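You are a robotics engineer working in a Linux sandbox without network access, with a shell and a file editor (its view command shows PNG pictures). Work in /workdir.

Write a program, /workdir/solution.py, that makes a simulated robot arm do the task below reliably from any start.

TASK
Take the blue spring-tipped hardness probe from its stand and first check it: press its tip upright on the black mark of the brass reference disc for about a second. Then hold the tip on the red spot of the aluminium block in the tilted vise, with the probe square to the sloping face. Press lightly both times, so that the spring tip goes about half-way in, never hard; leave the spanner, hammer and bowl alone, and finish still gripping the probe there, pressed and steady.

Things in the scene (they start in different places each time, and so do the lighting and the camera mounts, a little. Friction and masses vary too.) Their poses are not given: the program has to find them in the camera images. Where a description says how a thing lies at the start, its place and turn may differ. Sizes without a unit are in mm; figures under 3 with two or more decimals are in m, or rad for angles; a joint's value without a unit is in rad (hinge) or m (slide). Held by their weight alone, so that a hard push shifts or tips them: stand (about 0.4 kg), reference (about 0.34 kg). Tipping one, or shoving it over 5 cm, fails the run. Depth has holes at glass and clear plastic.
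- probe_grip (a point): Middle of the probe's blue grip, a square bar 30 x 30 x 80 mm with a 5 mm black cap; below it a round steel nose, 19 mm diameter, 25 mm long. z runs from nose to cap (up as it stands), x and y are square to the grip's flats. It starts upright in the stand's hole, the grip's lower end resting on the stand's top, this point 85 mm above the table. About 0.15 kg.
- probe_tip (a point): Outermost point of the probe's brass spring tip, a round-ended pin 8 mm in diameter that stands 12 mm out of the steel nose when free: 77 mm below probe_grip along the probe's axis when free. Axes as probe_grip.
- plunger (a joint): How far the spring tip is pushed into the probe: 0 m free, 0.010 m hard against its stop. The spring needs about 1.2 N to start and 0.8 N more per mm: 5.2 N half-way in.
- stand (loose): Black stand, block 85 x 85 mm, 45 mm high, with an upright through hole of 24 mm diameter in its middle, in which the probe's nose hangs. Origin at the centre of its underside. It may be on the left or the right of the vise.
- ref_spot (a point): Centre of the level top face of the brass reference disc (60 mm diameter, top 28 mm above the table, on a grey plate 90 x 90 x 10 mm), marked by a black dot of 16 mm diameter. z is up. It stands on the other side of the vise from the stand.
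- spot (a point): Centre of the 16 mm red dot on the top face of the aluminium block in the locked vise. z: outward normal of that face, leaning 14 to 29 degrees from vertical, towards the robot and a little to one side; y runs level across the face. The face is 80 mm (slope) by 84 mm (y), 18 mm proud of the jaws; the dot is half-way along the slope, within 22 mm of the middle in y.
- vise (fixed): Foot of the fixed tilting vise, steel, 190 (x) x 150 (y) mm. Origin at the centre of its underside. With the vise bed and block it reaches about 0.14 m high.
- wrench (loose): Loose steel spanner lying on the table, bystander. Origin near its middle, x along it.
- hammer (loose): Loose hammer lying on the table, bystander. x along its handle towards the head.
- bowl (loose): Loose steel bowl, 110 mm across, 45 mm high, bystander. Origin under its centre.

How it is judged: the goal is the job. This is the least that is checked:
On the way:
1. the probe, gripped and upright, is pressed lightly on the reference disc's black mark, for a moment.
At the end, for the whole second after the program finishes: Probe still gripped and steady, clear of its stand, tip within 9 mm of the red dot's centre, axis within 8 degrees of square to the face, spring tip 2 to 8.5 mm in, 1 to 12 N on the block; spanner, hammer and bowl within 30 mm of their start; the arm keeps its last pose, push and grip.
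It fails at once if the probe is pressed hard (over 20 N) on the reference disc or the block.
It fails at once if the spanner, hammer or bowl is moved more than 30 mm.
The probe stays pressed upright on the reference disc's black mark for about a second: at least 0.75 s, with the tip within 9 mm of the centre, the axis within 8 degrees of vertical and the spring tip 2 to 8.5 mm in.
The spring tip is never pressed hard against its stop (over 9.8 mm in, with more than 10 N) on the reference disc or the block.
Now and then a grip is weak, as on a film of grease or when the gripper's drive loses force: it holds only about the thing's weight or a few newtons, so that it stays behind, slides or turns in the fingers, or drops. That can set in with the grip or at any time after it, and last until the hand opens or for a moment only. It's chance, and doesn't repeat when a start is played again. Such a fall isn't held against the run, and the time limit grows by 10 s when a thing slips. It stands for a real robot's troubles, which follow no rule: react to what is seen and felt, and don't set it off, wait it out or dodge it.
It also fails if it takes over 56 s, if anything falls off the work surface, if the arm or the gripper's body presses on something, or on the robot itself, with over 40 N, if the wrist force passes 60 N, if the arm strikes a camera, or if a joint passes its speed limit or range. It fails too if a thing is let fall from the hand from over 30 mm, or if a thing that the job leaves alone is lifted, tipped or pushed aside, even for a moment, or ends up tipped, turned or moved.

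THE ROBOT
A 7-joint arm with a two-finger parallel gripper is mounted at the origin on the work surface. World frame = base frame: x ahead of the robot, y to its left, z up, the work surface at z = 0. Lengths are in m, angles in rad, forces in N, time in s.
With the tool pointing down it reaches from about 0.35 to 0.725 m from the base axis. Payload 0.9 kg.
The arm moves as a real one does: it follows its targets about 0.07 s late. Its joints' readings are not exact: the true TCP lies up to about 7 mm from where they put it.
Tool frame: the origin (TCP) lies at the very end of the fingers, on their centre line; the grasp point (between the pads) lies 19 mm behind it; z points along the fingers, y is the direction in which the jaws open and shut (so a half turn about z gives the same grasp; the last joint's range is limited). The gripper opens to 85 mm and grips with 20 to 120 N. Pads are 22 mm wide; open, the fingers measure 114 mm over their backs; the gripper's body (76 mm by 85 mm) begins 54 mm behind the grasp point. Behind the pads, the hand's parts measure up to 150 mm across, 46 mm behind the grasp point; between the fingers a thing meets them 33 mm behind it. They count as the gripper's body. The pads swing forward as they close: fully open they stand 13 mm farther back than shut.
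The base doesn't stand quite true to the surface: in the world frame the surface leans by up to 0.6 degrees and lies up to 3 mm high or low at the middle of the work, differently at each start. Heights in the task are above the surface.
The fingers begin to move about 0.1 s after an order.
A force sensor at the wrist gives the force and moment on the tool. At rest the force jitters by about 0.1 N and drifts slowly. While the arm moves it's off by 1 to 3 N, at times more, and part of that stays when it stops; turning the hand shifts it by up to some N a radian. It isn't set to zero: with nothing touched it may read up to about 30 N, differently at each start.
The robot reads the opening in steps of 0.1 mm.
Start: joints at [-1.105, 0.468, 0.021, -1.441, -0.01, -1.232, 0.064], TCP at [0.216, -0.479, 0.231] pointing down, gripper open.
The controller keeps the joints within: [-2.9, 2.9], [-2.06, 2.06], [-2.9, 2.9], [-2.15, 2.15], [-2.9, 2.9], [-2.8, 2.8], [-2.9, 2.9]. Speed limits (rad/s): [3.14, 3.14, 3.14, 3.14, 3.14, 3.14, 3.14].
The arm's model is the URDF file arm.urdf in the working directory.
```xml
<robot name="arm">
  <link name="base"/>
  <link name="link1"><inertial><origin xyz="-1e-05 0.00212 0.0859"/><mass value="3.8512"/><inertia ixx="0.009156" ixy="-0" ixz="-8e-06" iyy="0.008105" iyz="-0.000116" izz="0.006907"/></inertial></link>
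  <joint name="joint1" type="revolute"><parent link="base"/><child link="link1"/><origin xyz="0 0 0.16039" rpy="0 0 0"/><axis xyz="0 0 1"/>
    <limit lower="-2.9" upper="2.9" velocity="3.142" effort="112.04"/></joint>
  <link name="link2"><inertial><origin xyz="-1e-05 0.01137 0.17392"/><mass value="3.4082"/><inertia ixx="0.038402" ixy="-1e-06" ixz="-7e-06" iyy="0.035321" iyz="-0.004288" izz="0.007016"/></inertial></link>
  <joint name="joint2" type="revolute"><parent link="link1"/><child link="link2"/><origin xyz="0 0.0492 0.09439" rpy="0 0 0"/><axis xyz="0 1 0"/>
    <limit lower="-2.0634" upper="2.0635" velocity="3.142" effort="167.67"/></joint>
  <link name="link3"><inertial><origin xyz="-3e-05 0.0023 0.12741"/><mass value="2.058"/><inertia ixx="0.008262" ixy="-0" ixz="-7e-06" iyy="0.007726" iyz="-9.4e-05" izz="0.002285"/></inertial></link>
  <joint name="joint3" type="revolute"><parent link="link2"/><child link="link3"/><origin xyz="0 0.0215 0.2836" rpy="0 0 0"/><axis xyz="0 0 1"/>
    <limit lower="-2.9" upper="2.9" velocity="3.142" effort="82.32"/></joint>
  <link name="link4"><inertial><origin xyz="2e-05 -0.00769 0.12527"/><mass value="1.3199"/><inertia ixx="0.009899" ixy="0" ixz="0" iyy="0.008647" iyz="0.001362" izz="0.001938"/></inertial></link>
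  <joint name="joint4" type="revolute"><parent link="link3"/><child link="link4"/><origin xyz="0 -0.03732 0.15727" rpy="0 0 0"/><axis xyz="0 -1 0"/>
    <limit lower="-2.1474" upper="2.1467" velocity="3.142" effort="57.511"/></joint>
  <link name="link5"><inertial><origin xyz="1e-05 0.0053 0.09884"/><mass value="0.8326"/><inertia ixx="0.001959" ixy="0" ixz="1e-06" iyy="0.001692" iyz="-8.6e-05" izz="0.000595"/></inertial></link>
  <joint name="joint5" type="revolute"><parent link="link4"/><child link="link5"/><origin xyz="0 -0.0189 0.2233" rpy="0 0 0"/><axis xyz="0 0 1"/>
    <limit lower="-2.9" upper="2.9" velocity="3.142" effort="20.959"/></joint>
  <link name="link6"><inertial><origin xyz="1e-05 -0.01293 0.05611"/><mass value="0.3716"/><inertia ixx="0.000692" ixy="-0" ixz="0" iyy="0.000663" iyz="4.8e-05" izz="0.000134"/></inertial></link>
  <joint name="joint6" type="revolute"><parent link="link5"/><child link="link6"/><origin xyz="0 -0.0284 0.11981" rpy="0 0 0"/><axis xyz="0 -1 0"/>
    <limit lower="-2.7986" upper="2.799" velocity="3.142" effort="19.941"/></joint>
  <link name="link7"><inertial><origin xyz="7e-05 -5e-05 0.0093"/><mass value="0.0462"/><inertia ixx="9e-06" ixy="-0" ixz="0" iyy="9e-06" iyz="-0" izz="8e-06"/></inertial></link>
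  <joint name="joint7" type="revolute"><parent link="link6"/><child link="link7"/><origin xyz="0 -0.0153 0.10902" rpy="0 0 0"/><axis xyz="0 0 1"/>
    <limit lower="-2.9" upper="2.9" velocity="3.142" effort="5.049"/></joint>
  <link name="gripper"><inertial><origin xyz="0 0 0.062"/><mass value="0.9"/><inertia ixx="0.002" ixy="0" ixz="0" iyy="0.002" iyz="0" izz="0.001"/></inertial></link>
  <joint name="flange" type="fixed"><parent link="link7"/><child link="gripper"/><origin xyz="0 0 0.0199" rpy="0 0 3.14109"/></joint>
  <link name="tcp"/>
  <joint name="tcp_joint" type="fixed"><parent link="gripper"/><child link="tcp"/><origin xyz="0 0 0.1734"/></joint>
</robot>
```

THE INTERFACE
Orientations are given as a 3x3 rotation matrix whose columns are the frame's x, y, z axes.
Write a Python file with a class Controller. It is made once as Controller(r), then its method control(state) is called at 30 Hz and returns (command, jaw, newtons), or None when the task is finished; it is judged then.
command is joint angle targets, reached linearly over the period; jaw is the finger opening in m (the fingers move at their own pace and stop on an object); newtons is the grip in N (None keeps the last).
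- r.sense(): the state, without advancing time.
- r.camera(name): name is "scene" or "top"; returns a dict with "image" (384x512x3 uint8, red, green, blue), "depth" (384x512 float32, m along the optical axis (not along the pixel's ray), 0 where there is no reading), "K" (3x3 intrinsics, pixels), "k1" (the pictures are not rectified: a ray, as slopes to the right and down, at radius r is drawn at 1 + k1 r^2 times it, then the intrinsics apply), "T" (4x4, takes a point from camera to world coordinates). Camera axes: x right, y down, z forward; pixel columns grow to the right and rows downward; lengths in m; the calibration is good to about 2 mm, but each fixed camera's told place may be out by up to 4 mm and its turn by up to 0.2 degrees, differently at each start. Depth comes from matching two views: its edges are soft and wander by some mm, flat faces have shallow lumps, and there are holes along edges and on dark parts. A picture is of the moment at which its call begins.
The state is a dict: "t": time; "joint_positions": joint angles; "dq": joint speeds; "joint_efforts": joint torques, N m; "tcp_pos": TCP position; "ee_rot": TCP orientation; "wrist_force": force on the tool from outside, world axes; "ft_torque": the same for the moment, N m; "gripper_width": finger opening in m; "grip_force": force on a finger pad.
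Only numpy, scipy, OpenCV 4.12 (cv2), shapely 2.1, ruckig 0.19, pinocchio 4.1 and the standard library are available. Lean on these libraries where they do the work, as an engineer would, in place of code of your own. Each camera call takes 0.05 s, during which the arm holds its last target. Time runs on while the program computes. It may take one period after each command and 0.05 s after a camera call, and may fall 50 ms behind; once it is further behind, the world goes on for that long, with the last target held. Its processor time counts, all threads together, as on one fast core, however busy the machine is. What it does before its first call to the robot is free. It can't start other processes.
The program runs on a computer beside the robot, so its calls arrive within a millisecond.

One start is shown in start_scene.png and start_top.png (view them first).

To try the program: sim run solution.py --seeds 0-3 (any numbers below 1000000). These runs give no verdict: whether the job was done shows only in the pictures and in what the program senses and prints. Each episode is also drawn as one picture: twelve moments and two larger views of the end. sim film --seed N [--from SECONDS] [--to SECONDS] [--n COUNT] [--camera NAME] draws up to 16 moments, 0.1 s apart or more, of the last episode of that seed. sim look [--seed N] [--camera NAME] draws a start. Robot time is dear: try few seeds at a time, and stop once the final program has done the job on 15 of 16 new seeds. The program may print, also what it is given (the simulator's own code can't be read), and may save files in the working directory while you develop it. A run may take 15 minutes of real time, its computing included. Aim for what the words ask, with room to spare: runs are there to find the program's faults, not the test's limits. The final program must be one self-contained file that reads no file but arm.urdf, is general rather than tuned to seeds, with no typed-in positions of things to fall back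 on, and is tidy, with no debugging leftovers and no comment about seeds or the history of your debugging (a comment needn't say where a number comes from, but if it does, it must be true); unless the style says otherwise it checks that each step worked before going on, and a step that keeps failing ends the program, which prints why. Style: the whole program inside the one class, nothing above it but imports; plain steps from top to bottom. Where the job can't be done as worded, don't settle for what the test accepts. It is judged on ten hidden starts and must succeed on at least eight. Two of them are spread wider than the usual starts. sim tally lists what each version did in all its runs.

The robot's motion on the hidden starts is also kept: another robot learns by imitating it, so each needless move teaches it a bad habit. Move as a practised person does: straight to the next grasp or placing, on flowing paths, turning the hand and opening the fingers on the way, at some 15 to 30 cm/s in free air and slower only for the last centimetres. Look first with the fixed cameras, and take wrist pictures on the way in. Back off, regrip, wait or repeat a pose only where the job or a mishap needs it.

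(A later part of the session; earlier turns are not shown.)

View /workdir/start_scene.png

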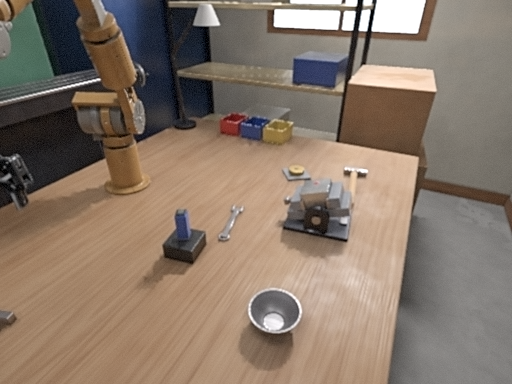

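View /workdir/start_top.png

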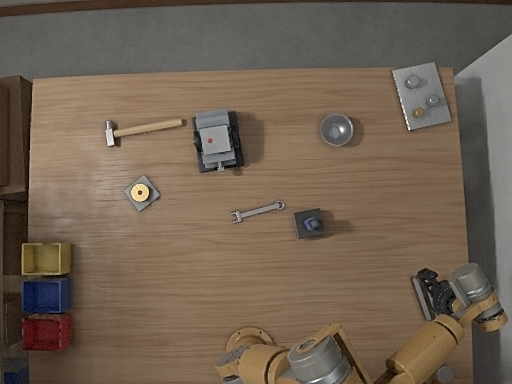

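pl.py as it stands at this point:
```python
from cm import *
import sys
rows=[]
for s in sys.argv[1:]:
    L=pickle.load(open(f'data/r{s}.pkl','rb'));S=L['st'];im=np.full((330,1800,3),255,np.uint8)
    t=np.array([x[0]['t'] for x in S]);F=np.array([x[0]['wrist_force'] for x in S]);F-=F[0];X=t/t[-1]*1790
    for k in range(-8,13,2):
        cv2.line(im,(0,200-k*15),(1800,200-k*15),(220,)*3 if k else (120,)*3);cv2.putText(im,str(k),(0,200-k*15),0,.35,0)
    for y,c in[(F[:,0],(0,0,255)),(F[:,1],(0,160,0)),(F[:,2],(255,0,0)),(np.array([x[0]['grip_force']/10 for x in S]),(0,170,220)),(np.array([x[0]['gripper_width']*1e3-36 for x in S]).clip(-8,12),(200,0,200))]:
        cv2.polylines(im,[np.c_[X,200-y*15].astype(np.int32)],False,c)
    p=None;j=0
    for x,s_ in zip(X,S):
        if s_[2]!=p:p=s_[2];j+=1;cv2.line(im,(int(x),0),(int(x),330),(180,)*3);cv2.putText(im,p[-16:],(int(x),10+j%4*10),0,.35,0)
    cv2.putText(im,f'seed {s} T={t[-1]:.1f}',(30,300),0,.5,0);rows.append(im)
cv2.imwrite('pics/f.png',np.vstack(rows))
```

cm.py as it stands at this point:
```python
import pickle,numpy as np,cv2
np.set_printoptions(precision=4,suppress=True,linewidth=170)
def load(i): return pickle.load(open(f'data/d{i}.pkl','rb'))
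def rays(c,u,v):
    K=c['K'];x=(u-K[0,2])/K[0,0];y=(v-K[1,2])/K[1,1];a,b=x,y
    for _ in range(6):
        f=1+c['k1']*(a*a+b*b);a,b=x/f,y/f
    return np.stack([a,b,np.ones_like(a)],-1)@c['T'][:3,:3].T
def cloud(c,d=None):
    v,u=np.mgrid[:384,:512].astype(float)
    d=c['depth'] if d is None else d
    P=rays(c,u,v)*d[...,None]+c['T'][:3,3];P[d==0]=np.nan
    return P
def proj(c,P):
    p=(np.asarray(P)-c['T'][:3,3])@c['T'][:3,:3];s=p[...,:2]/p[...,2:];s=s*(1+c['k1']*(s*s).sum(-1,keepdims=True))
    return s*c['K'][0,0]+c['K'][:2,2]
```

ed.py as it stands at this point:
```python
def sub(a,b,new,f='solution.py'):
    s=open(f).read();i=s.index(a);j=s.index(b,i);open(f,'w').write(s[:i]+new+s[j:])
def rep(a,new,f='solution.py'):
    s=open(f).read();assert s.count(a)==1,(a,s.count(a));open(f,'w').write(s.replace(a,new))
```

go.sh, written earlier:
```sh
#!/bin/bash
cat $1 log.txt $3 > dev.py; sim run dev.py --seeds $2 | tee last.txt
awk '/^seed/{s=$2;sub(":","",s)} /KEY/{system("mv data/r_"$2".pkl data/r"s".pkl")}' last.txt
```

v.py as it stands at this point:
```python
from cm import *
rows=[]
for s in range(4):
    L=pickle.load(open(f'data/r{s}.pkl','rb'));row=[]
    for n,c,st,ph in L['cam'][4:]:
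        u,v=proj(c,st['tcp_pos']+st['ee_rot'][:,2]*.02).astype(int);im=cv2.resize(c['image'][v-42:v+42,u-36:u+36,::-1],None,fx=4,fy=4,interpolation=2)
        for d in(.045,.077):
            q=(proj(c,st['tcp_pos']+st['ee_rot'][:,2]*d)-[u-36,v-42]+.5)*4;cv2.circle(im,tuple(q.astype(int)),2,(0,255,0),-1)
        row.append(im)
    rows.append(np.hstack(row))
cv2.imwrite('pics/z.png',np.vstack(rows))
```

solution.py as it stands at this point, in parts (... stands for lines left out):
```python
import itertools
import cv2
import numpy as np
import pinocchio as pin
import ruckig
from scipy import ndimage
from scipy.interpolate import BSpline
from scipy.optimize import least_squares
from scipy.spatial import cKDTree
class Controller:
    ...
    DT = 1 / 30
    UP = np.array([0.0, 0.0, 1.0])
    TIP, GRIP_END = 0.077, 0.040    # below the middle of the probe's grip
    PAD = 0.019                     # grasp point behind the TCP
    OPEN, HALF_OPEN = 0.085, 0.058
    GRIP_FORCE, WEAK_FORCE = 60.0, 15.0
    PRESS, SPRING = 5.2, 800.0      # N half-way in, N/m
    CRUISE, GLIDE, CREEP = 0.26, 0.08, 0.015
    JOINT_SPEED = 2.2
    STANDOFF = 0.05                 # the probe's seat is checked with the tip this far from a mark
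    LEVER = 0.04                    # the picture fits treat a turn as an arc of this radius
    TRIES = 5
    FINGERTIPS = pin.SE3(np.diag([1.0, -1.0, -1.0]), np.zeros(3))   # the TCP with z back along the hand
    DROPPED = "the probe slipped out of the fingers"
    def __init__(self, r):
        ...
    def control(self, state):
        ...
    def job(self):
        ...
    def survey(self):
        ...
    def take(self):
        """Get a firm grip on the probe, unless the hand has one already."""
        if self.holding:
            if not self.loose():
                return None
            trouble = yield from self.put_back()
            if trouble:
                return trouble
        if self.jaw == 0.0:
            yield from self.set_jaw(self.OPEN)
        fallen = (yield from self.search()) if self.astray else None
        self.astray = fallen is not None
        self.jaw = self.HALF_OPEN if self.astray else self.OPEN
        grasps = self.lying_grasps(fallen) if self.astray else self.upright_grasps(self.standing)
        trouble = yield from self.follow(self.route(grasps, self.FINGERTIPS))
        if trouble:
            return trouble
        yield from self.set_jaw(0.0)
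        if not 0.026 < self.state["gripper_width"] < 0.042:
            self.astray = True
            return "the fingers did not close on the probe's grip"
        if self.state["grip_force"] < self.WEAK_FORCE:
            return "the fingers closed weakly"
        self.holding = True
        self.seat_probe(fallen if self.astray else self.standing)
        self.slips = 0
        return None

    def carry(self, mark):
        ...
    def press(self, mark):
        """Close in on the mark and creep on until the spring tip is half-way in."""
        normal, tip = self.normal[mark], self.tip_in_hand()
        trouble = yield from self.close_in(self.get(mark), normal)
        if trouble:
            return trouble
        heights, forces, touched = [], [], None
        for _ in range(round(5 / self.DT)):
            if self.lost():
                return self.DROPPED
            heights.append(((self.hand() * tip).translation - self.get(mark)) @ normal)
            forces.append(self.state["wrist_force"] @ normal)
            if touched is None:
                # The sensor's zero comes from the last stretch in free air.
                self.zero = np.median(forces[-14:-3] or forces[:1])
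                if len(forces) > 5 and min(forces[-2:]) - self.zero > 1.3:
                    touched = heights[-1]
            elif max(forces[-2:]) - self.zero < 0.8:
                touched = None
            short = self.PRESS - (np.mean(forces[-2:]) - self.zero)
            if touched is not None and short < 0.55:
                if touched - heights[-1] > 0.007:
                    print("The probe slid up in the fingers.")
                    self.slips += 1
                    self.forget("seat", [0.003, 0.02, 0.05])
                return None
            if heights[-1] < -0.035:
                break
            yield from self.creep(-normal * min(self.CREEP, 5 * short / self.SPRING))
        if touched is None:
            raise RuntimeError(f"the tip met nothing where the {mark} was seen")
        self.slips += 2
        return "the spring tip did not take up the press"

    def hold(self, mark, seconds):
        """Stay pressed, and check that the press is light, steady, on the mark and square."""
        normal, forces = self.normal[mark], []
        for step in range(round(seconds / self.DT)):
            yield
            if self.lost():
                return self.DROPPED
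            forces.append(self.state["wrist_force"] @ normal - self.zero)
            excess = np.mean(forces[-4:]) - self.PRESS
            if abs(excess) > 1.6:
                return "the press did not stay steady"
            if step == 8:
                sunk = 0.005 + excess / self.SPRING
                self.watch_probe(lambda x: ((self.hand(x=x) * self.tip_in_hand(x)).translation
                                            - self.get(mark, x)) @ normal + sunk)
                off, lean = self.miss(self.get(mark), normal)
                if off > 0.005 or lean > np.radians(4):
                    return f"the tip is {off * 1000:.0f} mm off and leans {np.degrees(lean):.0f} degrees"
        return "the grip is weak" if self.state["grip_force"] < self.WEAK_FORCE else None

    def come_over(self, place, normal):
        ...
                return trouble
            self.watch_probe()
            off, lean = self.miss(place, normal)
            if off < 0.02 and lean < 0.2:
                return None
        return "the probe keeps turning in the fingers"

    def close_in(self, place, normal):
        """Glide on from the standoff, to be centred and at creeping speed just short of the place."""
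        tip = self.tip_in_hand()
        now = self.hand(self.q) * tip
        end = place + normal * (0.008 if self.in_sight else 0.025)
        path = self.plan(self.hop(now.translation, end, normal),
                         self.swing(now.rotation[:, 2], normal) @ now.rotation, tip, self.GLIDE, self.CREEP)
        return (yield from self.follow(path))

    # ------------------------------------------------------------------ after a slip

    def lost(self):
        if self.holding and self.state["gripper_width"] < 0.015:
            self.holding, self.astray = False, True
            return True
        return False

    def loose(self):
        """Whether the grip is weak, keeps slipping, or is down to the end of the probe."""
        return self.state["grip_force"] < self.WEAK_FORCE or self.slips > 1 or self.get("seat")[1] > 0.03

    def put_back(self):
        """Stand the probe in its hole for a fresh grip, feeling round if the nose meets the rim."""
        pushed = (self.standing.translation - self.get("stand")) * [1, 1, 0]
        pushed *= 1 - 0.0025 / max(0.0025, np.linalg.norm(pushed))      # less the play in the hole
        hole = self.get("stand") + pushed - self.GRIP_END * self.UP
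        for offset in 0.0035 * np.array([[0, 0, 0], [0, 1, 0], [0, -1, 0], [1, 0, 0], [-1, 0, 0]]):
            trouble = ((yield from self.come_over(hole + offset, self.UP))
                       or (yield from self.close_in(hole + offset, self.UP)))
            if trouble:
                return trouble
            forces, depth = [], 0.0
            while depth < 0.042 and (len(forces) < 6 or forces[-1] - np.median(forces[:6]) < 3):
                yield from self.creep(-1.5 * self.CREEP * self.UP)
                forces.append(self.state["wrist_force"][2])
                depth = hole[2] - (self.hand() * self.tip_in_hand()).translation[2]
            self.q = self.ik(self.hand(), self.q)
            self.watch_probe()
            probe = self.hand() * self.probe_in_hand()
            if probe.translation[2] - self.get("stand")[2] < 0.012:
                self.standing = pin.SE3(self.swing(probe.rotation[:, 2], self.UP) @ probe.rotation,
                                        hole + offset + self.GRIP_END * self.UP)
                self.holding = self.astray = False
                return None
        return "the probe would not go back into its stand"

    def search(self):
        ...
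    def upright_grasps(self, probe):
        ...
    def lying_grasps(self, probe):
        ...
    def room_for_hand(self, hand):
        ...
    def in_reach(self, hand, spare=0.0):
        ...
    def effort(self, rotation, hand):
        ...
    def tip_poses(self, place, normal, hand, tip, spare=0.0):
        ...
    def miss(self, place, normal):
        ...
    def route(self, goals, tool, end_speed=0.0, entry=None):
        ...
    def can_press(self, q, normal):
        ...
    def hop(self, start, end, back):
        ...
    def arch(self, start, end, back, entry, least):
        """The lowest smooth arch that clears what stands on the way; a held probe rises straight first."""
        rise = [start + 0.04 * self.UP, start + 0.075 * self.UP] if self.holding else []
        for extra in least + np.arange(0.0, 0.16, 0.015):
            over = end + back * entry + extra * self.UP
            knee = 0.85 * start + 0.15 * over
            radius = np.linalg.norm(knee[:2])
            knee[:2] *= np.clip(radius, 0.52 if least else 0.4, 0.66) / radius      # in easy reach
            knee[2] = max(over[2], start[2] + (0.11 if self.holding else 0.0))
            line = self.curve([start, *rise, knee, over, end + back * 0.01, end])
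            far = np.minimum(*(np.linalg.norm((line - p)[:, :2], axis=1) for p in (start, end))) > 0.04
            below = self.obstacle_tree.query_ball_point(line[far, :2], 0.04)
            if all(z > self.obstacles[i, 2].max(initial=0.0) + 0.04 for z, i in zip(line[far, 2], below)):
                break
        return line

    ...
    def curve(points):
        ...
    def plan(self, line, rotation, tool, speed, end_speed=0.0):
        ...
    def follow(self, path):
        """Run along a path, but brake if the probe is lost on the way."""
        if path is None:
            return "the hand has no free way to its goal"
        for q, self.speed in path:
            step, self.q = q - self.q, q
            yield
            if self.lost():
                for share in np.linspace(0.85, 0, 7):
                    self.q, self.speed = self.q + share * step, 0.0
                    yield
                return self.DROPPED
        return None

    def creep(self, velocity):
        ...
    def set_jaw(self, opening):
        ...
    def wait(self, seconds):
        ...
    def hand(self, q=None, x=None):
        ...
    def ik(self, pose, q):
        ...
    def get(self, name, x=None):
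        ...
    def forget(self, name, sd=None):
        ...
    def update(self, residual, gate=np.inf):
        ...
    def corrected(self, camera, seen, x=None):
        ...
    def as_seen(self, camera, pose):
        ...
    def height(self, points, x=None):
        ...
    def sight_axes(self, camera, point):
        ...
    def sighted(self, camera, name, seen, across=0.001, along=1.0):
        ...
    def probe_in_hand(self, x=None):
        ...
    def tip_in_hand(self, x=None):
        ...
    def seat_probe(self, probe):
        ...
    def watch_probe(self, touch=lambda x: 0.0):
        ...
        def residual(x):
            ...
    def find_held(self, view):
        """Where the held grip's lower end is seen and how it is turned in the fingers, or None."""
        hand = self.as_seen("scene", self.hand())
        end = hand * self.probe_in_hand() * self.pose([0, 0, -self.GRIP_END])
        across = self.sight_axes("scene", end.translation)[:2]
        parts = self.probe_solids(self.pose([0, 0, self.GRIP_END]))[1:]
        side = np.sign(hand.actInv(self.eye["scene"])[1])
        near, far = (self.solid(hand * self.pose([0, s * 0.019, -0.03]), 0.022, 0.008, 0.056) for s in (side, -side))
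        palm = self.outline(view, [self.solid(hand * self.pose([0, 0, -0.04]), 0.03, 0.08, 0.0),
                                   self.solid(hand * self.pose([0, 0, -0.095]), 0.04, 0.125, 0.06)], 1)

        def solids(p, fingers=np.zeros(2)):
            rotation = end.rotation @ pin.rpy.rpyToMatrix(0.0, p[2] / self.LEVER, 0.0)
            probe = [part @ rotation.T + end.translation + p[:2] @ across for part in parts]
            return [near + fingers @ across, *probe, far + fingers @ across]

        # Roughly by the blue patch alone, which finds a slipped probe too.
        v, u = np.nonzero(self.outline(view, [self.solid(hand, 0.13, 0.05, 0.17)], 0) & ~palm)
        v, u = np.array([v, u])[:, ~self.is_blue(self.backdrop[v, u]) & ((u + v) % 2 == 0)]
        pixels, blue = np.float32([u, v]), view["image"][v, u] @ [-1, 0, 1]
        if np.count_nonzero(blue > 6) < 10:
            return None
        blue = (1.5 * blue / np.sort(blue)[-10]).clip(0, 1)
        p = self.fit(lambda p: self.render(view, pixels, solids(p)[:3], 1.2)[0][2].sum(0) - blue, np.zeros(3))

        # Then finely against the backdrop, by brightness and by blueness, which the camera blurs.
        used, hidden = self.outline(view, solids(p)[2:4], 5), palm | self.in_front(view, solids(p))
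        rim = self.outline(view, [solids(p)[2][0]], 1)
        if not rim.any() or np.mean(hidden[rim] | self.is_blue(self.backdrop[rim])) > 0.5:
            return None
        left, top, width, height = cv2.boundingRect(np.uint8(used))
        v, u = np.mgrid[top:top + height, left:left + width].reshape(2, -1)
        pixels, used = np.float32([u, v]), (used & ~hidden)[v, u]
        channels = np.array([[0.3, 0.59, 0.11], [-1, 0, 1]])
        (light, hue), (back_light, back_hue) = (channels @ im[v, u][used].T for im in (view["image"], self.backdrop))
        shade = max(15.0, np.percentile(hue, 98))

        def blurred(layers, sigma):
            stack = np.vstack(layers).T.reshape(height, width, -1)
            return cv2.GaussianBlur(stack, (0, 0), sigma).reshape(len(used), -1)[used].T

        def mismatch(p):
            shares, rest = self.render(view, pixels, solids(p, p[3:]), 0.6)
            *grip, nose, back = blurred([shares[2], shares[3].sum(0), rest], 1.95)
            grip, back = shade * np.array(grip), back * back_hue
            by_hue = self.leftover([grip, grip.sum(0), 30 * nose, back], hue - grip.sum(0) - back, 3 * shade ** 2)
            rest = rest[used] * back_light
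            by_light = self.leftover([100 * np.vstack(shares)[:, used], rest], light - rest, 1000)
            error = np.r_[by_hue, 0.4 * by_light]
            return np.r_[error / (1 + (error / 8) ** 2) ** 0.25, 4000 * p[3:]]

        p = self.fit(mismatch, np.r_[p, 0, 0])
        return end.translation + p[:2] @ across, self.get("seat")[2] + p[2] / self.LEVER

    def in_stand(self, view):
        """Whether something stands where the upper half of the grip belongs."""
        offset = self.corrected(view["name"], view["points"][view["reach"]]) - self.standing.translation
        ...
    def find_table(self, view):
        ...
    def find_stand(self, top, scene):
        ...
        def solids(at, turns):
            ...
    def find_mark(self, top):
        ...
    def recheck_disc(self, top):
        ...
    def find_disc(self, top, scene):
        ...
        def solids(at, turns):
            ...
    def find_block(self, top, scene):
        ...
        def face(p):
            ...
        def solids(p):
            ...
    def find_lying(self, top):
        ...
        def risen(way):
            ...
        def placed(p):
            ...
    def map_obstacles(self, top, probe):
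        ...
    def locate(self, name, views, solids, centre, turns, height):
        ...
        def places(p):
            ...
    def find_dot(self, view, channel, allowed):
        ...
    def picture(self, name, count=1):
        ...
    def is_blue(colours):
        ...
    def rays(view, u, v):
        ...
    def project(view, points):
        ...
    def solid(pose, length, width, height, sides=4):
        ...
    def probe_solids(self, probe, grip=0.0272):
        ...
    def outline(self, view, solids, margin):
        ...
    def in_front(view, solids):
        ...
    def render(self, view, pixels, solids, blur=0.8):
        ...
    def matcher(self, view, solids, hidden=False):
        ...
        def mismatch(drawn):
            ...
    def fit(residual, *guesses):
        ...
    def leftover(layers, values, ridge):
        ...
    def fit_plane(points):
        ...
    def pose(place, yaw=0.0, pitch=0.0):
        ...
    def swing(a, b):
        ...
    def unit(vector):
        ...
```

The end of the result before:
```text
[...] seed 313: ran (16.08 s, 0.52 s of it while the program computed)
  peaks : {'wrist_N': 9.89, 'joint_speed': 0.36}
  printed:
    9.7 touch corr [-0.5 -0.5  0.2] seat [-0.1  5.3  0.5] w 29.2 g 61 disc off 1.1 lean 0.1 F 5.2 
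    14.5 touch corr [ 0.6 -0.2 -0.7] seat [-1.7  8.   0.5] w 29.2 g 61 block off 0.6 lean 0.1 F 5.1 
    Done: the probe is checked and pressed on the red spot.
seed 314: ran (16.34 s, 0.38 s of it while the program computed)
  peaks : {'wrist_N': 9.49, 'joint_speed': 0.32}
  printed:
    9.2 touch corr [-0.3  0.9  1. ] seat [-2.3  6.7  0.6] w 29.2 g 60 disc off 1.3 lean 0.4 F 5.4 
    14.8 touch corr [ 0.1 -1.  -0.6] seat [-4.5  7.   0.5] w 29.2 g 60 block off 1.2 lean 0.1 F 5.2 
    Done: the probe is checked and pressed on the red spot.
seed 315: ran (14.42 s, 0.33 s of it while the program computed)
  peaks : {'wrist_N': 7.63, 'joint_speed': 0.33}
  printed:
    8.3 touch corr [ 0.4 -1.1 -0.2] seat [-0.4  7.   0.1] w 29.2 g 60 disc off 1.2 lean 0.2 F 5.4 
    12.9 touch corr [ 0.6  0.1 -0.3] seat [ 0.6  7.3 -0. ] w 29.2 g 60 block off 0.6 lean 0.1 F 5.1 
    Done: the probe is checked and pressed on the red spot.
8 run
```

```bash
cd /workdir; sed -n '/seed 312:/,/seed 313:/p' last.txt; python pl.py 312 303 309; cat > v.py <<'E'
from cm import *
T=[]
for s,sl in((312,slice(5,40)),(302,slice(6,8)),(311,slice(7,8))):
    for n,c,st,ph in pickle.load(open(f'data/r{s}.pkl','rb'))['cam'][sl]:
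        u,v=proj(c,st['tcp_pos']+st['ee_rot'][:,2]*.03).astype(int);im=cv2.resize(c['image'][v-32:v+32,u-22:u+22,::-1],None,fx=5,fy=5,interpolation=2)
        cv2.putText(im,f"{s} {st['t']:.1f}",(2,14),0,.5,(255,255,255));T.append(im)
T+=[T[0]*0]*(-len(T)%8)
cv2.imwrite('pics/z.png',np.vstack([np.hstack(T[i:i+8]) for i in range(0,len(T),8)]))
E
python v.py
```

View /workdir/pics/z.png

View /workdir/pics/f.png

```text
seed 312: ran (55.11 s, 0.31 s of it while the program computed)
  peaks (forces smoothed over 0.04 s; joint_speed as a share of its limit): {'wrist_N': 24.63, 'joint_speed': 0.56}
  printed:
    3.2 look  corr [-2.6  1.1  0.6] seat [0.2 4.6 0.2] w 29.2 g 61  
    The probe has moved in the fingers.
    6.4 look  corr [ 7.6 14.   6.1] seat [  1.5   0.5 -12.6] w 29.2 g 60  
    The probe has moved in the fingers.
    7.1 look  corr [ -6.3 -11.5   2.5] seat [ 2.3 -0.7 -3.3] w 29.2 g 60  
    7.3 s, disc: the grip is loose.
    10.4 look  corr [ 1.5 -4.9 -3.5] seat [ 4.8  3.1 -1.9] w 29.2 g 60  
    13.1 look  corr [-1.1 -0.6  0.3] seat [ 3.5  2.4 -0.4] w 29.2 g 61  
    14.7 look  corr [-0.4  0.5  0.5] seat [0.6 4.5 0.2] w 29.2 g 61  
    The probe has moved in the fingers.
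    17.9 look  corr [ 6.6 12.3  2.9] seat [  3.1   3.4 -12.1] w 29.0 g 60  
    18.5 look  corr [-2.  -2.8 -1.7] seat [ 1.6  7.2 -8.6] w 29.0 g 60  
    The probe has moved in the fingers.
    20.6 touch corr [-4.6 -9.3 -0.9] seat [-0.1  8.7  0.1] w 29.0 g 61 disc off 10.6 lean 8.7 F 5.1 
    20.6 s, disc: the tip is 11 mm off and leans 9 degrees.
    23.8 look  corr [ 0.3 -0.8 -0.9] seat [-0.2  9.3  0.8] w 29.0 g 60  
    26.6 look  corr [-1.1  1.2  0.3] seat [-1.4  8.6  1.1] w 29.2 g 63  
    28.2 look  corr [-0.2 -0.   0.1] seat [-0.1  6.6  0.2] w 29.2 g 60  
    The probe has moved in the fingers.
    31.4 look  corr [ 6.8 12.6  1.6] seat [  1.5   6.6 -11.8] w 29.2 g 59  
    The probe has moved in the fingers.
    32.1 look  corr [-5.3 -9.7  3.2] seat [ 1.5  4.3 -3.1] w 29.2 g 59  
    32.3 s, disc: the grip is loose.
    35.5 look  corr [ 0.3 -3.1 -2.1] seat [ 1.8  5.9 -1.2] w 29.2 g 59  
    38.2 look  corr [-1.  -1.2  0.5] seat [1.  5.  0.3] w 29.2 g 60  
    39.8 look  corr [-1.  -0.6  0.1] seat [0.3 5.4 0.5] w 29.2 g 59  
    40.6 s, disc: the probe slipped out of the fingers.
    43.0 look  corr [0.5 0.4 0. ] seat [-0.8  6.  -0.1] w 29.2 g 60  
    46.2 look  corr [ 1.   0.1 -0.8] seat [-0.5  6.1 -0.7] w 29.2 g 59  
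    48.2 touch corr [-0.1 -0.3  0. ] seat [-0.4  6.  -0.9] w 29.2 g 60 disc off 0.4 lean 0.2 F 5.3 
    51.5 look  corr [0.3 0.1 0.1] seat [-0.4  6.3 -0.8] w 29.2 g 59  
    53.6 touch corr [0.6 0.1 0.5] seat [-0.5  7.  -0.9] w 29.2 g 60 block off 1.1 lean 0.1 F 5.0 
    Done: the probe is checked and pressed on the red spot.
    KEY 4192398 T 53.81
seed 313: ran (16.08 s, 0.52 s of it while the program computed)
```

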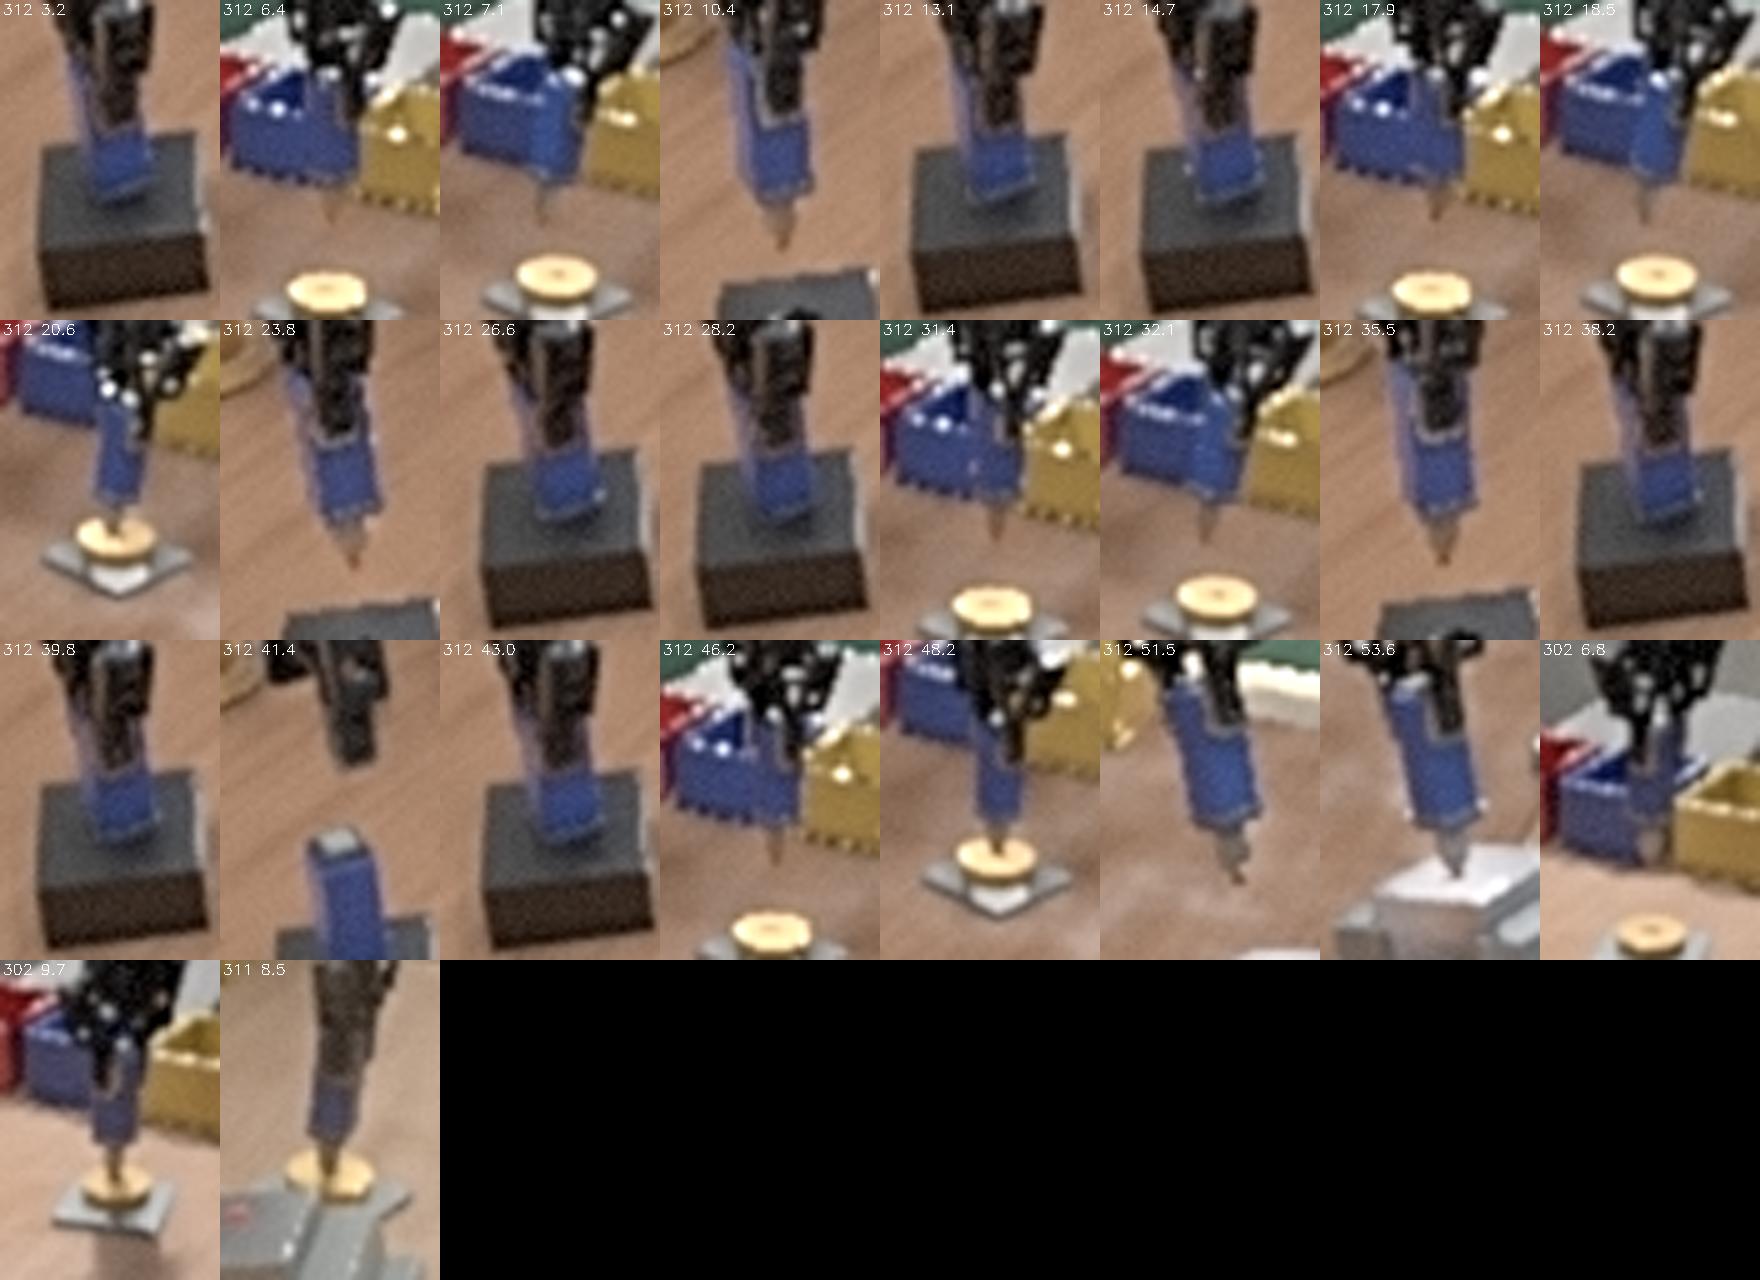

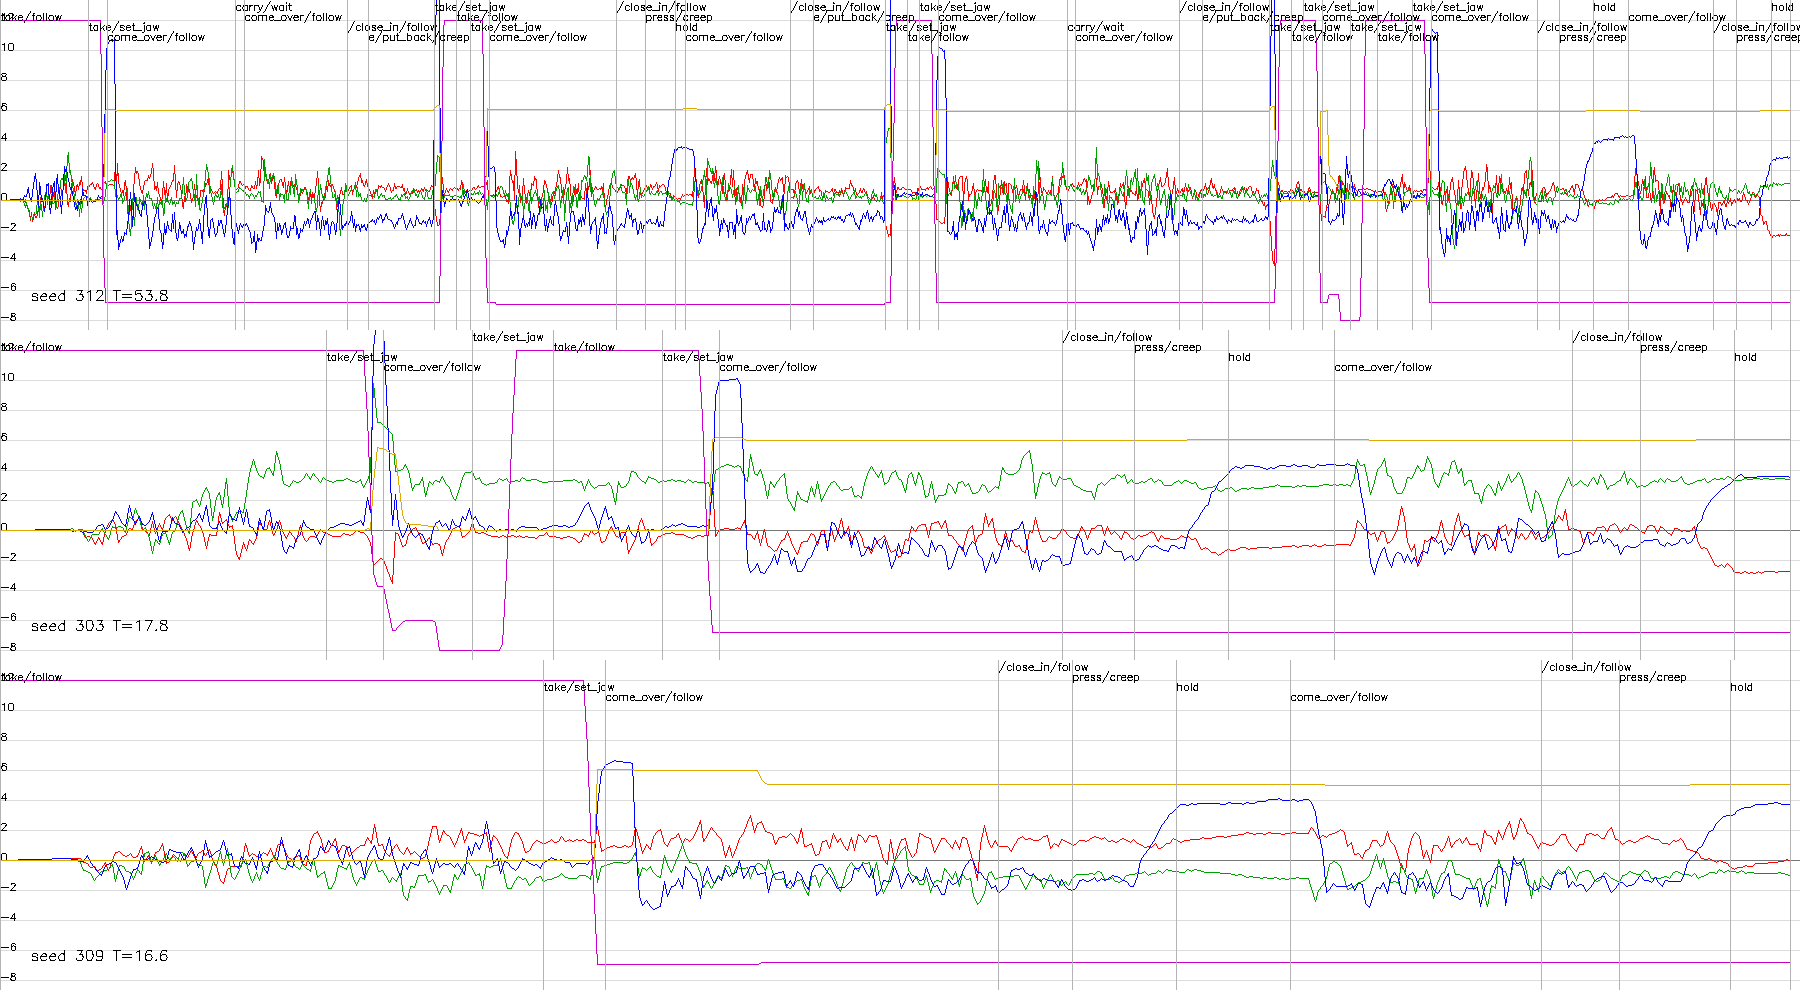

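```bash
cd /workdir; python - <<'E'
from ed import *
sub('        # Roughly by the blue patch','        left, top, width','''        def unclear(p):
            """Whether the grip's lower part is hidden, or has something blue behind it."""
            low, high = solids(p)[2]
            rim, part = self.outline(view, [low], 1), self.outline(view, [low, 0.65 * low + 0.35 * high], 2)
            return (not rim.any() or (palm | self.in_front(view, solids(p)))[rim].mean() > 0.5
                    or self.is_blue(self.backdrop[part]).mean() > 0.12)

        # Roughly by the blue patch alone, which finds a slipped probe too.
        v, u = np.nonzero(self.outline(view, [self.solid(hand, 0.13, 0.05, 0.17)], 0) & ~palm)
        v, u = np.array([v, u])[:, (self.backdrop[v, u] @ [-1, 0, 1] < 6) & ((u + v) % 2 == 0)]
        pixels, blue = np.float32([u, v]), view["image"][v, u] @ [-1, 0, 1]
        p = expected = np.zeros(3)
        if np.count_nonzero(blue > 6) >= 10:
            blue = (1.5 * blue / np.sort(blue)[-10]).clip(0, 1)
            p = self.fit(lambda p: self.render(view, pixels, solids(p)[:3], 1.2)[0][2].sum(0) - blue, expected)
        if unclear(expected) or unclear(p):
            return None

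        # Then finely against the backdrop, by brightness and by blueness, which the camera blurs.
        used = self.outline(view, solids(p)[2:4] + solids(expected)[2:4], 5)
        hidden = palm | self.in_front(view, solids(p))
''')
rep('self.fit(mismatch, np.r_[p, 0, 0])','self.fit(mismatch, np.r_[p, 0, 0], np.zeros(5))')
sub('    def close_in','    # ------------------------------------------------------------------ after','''    def close_in(self, place, normal):
        """Go on from the standoff to just short of the place, with a second look if the first failed."""
        if not self.in_sight:
            trouble = yield from self.glide(place + 0.018 * normal, normal)
            if trouble:
                return trouble
            self.watch_probe()
        return (yield from self.glide(place + 0.008 * normal, normal))

    def glide(self, end, normal):
        """Take the tip a short way, to arrive square and at creeping speed."""
        tip = self.tip_in_hand()
        now = self.hand(self.q) * tip
        square = self.swing(now.rotation[:, 2], normal) @ now.rotation
        line = self.hop(now.translation, end, normal)
        return (yield from self.follow(self.plan(line, square, tip, self.GLIDE, self.CREEP)))

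''')
sub('        """Run along a path','    def creep','''        """Run along a path, but brake if the probe is lost or the grip goes weak on the way."""
        if path is None:
            return "the hand has no free way to its goal"
        firm = self.holding and not self.weak()
        for q, self.speed in path:
            step, self.q = q - self.q, q
            yield
            if self.lost() or firm and self.weak():
                for share in np.linspace(0.85, 0, 7):
                    self.q, self.speed = (self.q + share * step).clip(-self.limits, self.limits), 0.0
                    yield
                return self.DROPPED if self.lost() or not self.holding else "the grip went weak"
        return None

''')
s=open('solution.py').read().replace('self.state["grip_force"] < self.WEAK_FORCE','self.weak()');open('solution.py','w').write(s)
rep('    def loose(self):','''    def weak(self):
        return self.state["grip_force"] < self.WEAK_FORCE

    def loose(self):''')
sub('            trouble = ((yield from self.come_over(hole','            forces, depth','''            from_stand = (self.hand() * self.probe_in_hand()).translation - self.standing.translation
            if offset.any() or np.hypot(*from_stand[:2]) > 0.002 or from_stand[2] > 0.06:
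                trouble = ((yield from self.come_over(hole + offset, self.UP))
                           or (yield from self.close_in(hole + offset, self.UP)))
                if trouble:
                    return trouble
''')
rep('''                forces.append(self.state["wrist_force"][2])
''','''                if self.lost():
                    return self.DROPPED
                forces.append(self.state["wrist_force"][2])
''')
rep('(len(forces) < 6 or forces[-1] - np.median(forces[:6]) < 3)','(not forces or forces[-1] - np.median(forces[:6]) < 3)')
rep('''        rise = [start + 0.04 * self.UP, start + 0.075 * self.UP] if''','''        lift = np.clip(0.2 - start[2], 0.02, 0.11) if self.holding else 0.0
        rise = [start + 0.36 * lift * self.UP, start + 0.68 * lift * self.UP] if''')
rep('(0.11 if self.holding else 0.0)','lift')
rep("        o = super().control(st)\n","""        if s.t0 and s.mode == 'weak' and not s.done and st['t'] > s.t0 + s.when:
            st = dict(st, grip_force=4.); s.done = st['gripper_width'] > .05
        o = super().control(st)
        if o and s.t0 and s.mode == 'slide' and not s.done and st['t'] > s.t0 + s.when:
            s.n = getattr(s, 'n', 0) + 1; s.done = s.n >= 2
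            return o[0], .0312, o[2]
""",'inj.txt')
E
cat > rp2.py <<'E'
exec(open('rp.py').read().split('rows=[]')[0])
for s in sys.argv[1:]:
    L=pickle.load(open(f'data/r{s}.pkl','rb'));r=R();r.d={n:[x[1] for x in L['cam'][:5] if x[0]==n] for n in('top','scene')};c=Controller(r);c.survey();o=[]
    for k,(n,cam,st,ph) in enumerate(L['cam'][5:]):
        r.d={'scene':[cam]};r.st=c.state=st;c.res=None
        if st['gripper_width']>.05:continue
        c.seat_probe(c.standing) if k==0 else c.watch_probe()
        o.append('--' if c.res is None else '%.0f'%(c.res[2]*1.72))
    print(s,*o)
E
python rp2.py $(seq 300 315)
cat tr.txt inj.txt > x.txt; echo "PLAN=dict(zip(KEYS,[('weak',.25),('weak',1.3),('slide',1.5),('drop',0),('drop',7.2),('drop',2.3)]))" >> x.txt
./go.sh solution.py 312 tr.txt; ./go.sh solution.py 0-5 x.txt | grep -v KEY
```

```text
300 -3 -2 -1 0 1
301 1 -1 0 -1 5
302 -3 -- -- 1 1
303 -1 0 0 -1 1 1
304 3 -0 -0 -2 0
305 -2 1 1 1 2
306 1 2 -0 -1 1
307 2 -0 -0 -1 1
308 -2 -0 0 -4 0
309 -1 -1 -2 -2 -1
310 0 -- -1 -1 -0
311 -6 0 1 1 2
312 -1 -- -- 0 -1 -1 -- -- 0 -1 -1 -1 -- -- -0 -2 -2 1 -- 3 1 2
313 -2 -2 0 0 -0
314 -2 -2 -2 -0 -0
315 -3 3 -1 2 -1
seed 312: ran (15.68 s, 0.3 s of it while the program computed)
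  peaks (forces smoothed over 0.04 s; joint_speed as a share of its limit): {'wrist_N': 10.57, 'joint_speed': 0.56}
  printed:
    3.2 look  corr [-2.5  1.3  0.6] seat [0.2 4.6 0.1] w 29.2 g 61  
    6.4 look  corr [0. 0. 0.] seat [0.2 4.6 0.1] w 29.2 g 60  UNSEEN
    7.0 look  corr [2.  1.7 1.6] seat [ 0.2  4.6 -0.4] w 29.2 g 60  
    8.7 touch corr [-0.2 -0.2 -0. ] seat [ 0.3  4.7 -0.4] w 29.2 g 60 disc off 2.1 lean 0.1 F 5.4 
    12.1 look  corr [ 0.5 -0.1 -0.6] seat [ 0.5  5.1 -0.4] w 29.2 g 60  
    14.1 touch corr [ 0.5 -0.1  0.1] seat [ 0.6  5.7 -0.3] w 29.2 g 60 block off 0.9 lean 0.1 F 5.2 
    Done: the probe is checked and pressed on the red spot.
    KEY 4192398 T 14.38
seed 312 drawn, picture: /workdir/pics/film_85_312.png
1 run
seed 0: ran (17.73 s, 0.37 s of it while the program computed)
  peaks (forces smoothed over 0.04 s; joint_speed as a share of its limit): {'wrist_N': 20.23, 'joint_speed': 0.32}
  printed:
    4.2 look  corr [-1.7  0.5  0.2] seat [-0.8  5.3 -0.3] w 29.3 g 60  
    INJECT weak 0.25
    4.7 s, disc: the grip went weak.
    5.3 look  corr [0.3 0.3 0.1] seat [-0.7  5.3 -0.3] w 29.3 g 61  
    6.9 look  corr [0.5 0.5 0.1] seat [0.6 6.2 0.2] w 29.2 g 60  
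    9.6 look  corr [ 1.7 -0.6  0.3] seat [1.9 5.9 0.1] w 29.2 g 59  
    11.6 touch corr [ 0.6 -0.6  0.6] seat [2.3 6.1 0.3] w 29.2 g 60 disc off 1.0 lean 0.1 F 5.3 
    14.2 look  corr [ 2.5  0.7 -0.9] seat [1.9 8.5 0.5] w 29.2 g 59  
    16.2 touch corr [-0.4 -0.9 -0.5] seat [1.5 8.5 0.4] w 29.2 g 60 block off 0.6 lean 0.1 F 5.4 
    Done: the probe is checked and pressed on the red spot.
seed 1: ran (10.92 s, 0.39 s of it while the program computed)
  peaks (forces smoothed over 0.04 s; joint_speed as a share of its limit): {'wrist_N': 11.26, 'joint_speed': 0.32}
  printed:
    4.1 look  corr [-0.8  1.3  0.3] seat [-0.9  5.5 -0.1] w 30.2 g 58  
    INJECT weak 1.3
    5.7 s, disc: the grip went weak.
    7.1 look  corr [-1.1 -1.1 -0.4] seat [-1.2  5.7 -0.3] w 30.2 g 58  
    7.4 s, disc: the grip went weak.
    7.9 look  corr [-0.4 -0.3 -0. ] seat [-1.2  5.7 -0.4] w 30.2 g 58  
    8.3 s, disc: the grip went weak.
    8.6 look  corr [-0.2 -0.1  0. ] seat [-1.2  5.7 -0.5] w 30.2 g 58  
    8.9 s, disc: the grip went weak.
    9.3 look  corr [-0.1 -0.1  0. ] seat [-1.2  5.7 -0.6] w 30.2 g 58  
    9.6 s, disc: the grip went weak.
    Stopped: no good press on the disc in 5 tries.
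seed 2: ran (28.27 s, 0.4 s of it while the program computed)
  peaks (forces smoothed over 0.04 s; joint_speed as a share of its limit): {'wrist_N': 12.0, 'joint_speed': 0.32}
  printed:
    3.5 look  corr [0.9 1.1 0.1] seat [-0.5  6.   0.6] w 29.2 g 61  
    INJECT slide 1.5
    5.4 s, disc: the grip went weak.
    The probe has moved in the fingers.
    7.7 look  corr [ -2.8  -0.5 -17.4] seat [-1.9 22.9 -0.2] w 27.9 g 61  
    8.0 s, disc: the grip is loose.
    11.5 look  corr [ 1.1 -0.8 -1.3] seat [-2.5 24.4  0.1] w 27.9 g 61  
    14.2 look  corr [ 1.   0.3 -0. ] seat [-2.9 24.6  0.7] w 27.9 g 63  
    16.1 look  corr [1.5 0.6 0.3] seat [0.7 5.1 0.7] w 29.2 g 62  
    19.6 look  corr [-0.8 -0.  -0.2] seat [0.6 5.2 0.5] w 29.2 g 61  
    21.6 touch corr [ 0.3 -0.4  0.2] seat [0.9 5.3 0.5] w 29.2 g 61 disc off 0.8 lean 0.0 F 5.3 
    24.8 look  corr [ 0.5 -0.2 -1.2] seat [-0.5  6.7  0.5] w 29.2 g 61  
    26.7 touch corr [-0.2 -0.4 -0.5] seat [-0.9  6.9  0.4] w 29.2 g 61 block off 0.3 lean 0.1 F 5.2 
    Done: the probe is checked and pressed on the red spot.
seed 3: ran (23.12 s, 0.37 s of it while the program computed)
  peaks (forces smoothed over 0.04 s; joint_speed as a share of its limit): {'wrist_N': 13.91, 'joint_speed': 0.2}
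  printed:
    5.1 look  corr [ 1.1 -0.1 -0.1] seat [-0.5  6.4  0.3] w 29.2 g 61  
    INJECT drop 0
    5.5 s, disc: the grip went weak.
    6.5 look  corr [ 1.1 -1.4 -3.1] seat [-0.1  6.7  0.5] w 28.8 g 64  
    9.2 look  corr [ 0.2 -1.3 -0.4] seat [0.1 6.2 0.5] w 28.8 g 66  
    10.8 look  corr [0.3 0.4 0.1] seat [-0.   6.   0.1] w 29.0 g 62  
    14.2 look  corr [0.5 1.6 0. ] seat [0.8 5.7 0.2] w 29.0 g 60  
    16.2 touch corr [0.6 0.  1. ] seat [0.6 5.6 0.3] w 29.0 g 61 disc off 1.4 lean 0.2 F 5.6 
    19.6 look  corr [1.3 0.5 0.6] seat [1.2 6.2 0.3] w 29.0 g 60  
    21.6 touch corr [0.1 0.2 0.1] seat [1.3 6.3 0.3] w 29.0 g 61 block off 0.8 lean 0.0 F 5.3 
    Done: the probe is checked and pressed on the red spot.
seed 4: ran (22.14 s, 0.38 s of it while the program computed)
  peaks (forces smoothed over 0.04 s; joint_speed as a share of its limit): {'wrist_N': 28.88, 'joint_speed': 0.4}
  printed:
    3.8 look  corr [1.7 2.  0.1] seat [0.2 6.1 0.7] w 29.2 g 61  
    INJECT drop 7.2
    7.1 look  corr [-1.8 -0.1 -1.4] seat [0.3 6.9 0.3] w 29.2 g 60  
    9.2 touch corr [ 0.1 -1.1  0.3] seat [1.4 6.1 0.1] w 29.2 g 61 disc off 1.6 lean 0.3 F 5.4 
    11.4 s, block: the grip went weak.
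    12.0 s, block: the probe slipped out of the fingers.
    lying (array([0.388, 0.123, 0.016]), array([-0.79,  0.61,  0.  ]))
    18.1 look  corr [0. 0. 0.] seat [ -0.2 -10.3  89.9] w 28.9 g 59  UNSEEN
    18.7 look  corr [0. 0. 0.] seat [ -0.2 -10.3  89.9] w 28.9 g 59  UNSEEN
    20.6 touch corr [-0.7  0.2  2.4] seat [ -1.8 -10.3  89.9] w 28.9 g 60 block off 0.5 lean 0.1 F 5.3 UNSEEN
    Done: the probe is checked and pressed on the red spot.
seed 5: ran (24.07 s, 0.64 s of it while the program computed)
  peaks (forces smoothed over 0.04 s; joint_speed as a share of its limit): {'wrist_N': 13.9, 'joint_speed': 0.6}
  printed:
    3.9 look  corr [0.7 0.7 0.1] seat [-0.3  6.3  0.3] w 29.2 g 62  
    INJECT drop 2.3
    6.6 s, disc: the grip went weak.
    7.2 s, disc: the probe slipped out of the fingers.
    lying None
    lying (array([0.643, 0.21 , 0.015]), array([ 1.  , -0.09,  0.  ]))
    15.4 look  corr [ 1.1 -0.3 -0.1] seat [ 17.6 -12.9 -70.2] w 28.6 g 62  
    17.6 touch corr [ 1.  -1.   0.3] seat [ 17.8 -12.6 -69.7] w 28.6 g 62 disc off 1.8 lean 0.6 F 5.1 
    20.5 look  corr [-0.2 -0.2 -0.2] seat [ 18.1 -11.7 -70.3] w 28.6 g 62  
    22.5 touch corr [ 0.1 -0.2 -0.1] seat [ 18.1 -11.6 -70.3] w 28.6 g 62 block off 0.5 lean 0.1 F 5.5 
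    Done: the probe is checked and pressed on the red spot.
seed 0 drawn, picture: /workdir/pics/film_91_0.png
seed 1 drawn, picture: /workdir/pics/film_91_1.png
seed 2 drawn, picture: /workdir/pics/film_91_2.png
seed 3 drawn, picture: /workdir/pics/film_91_3.png
seed 4 drawn, picture: /workdir/pics/film_91_4.png
seed 5 drawn, picture: /workdir/pics/film_91_5.png
6 run
```

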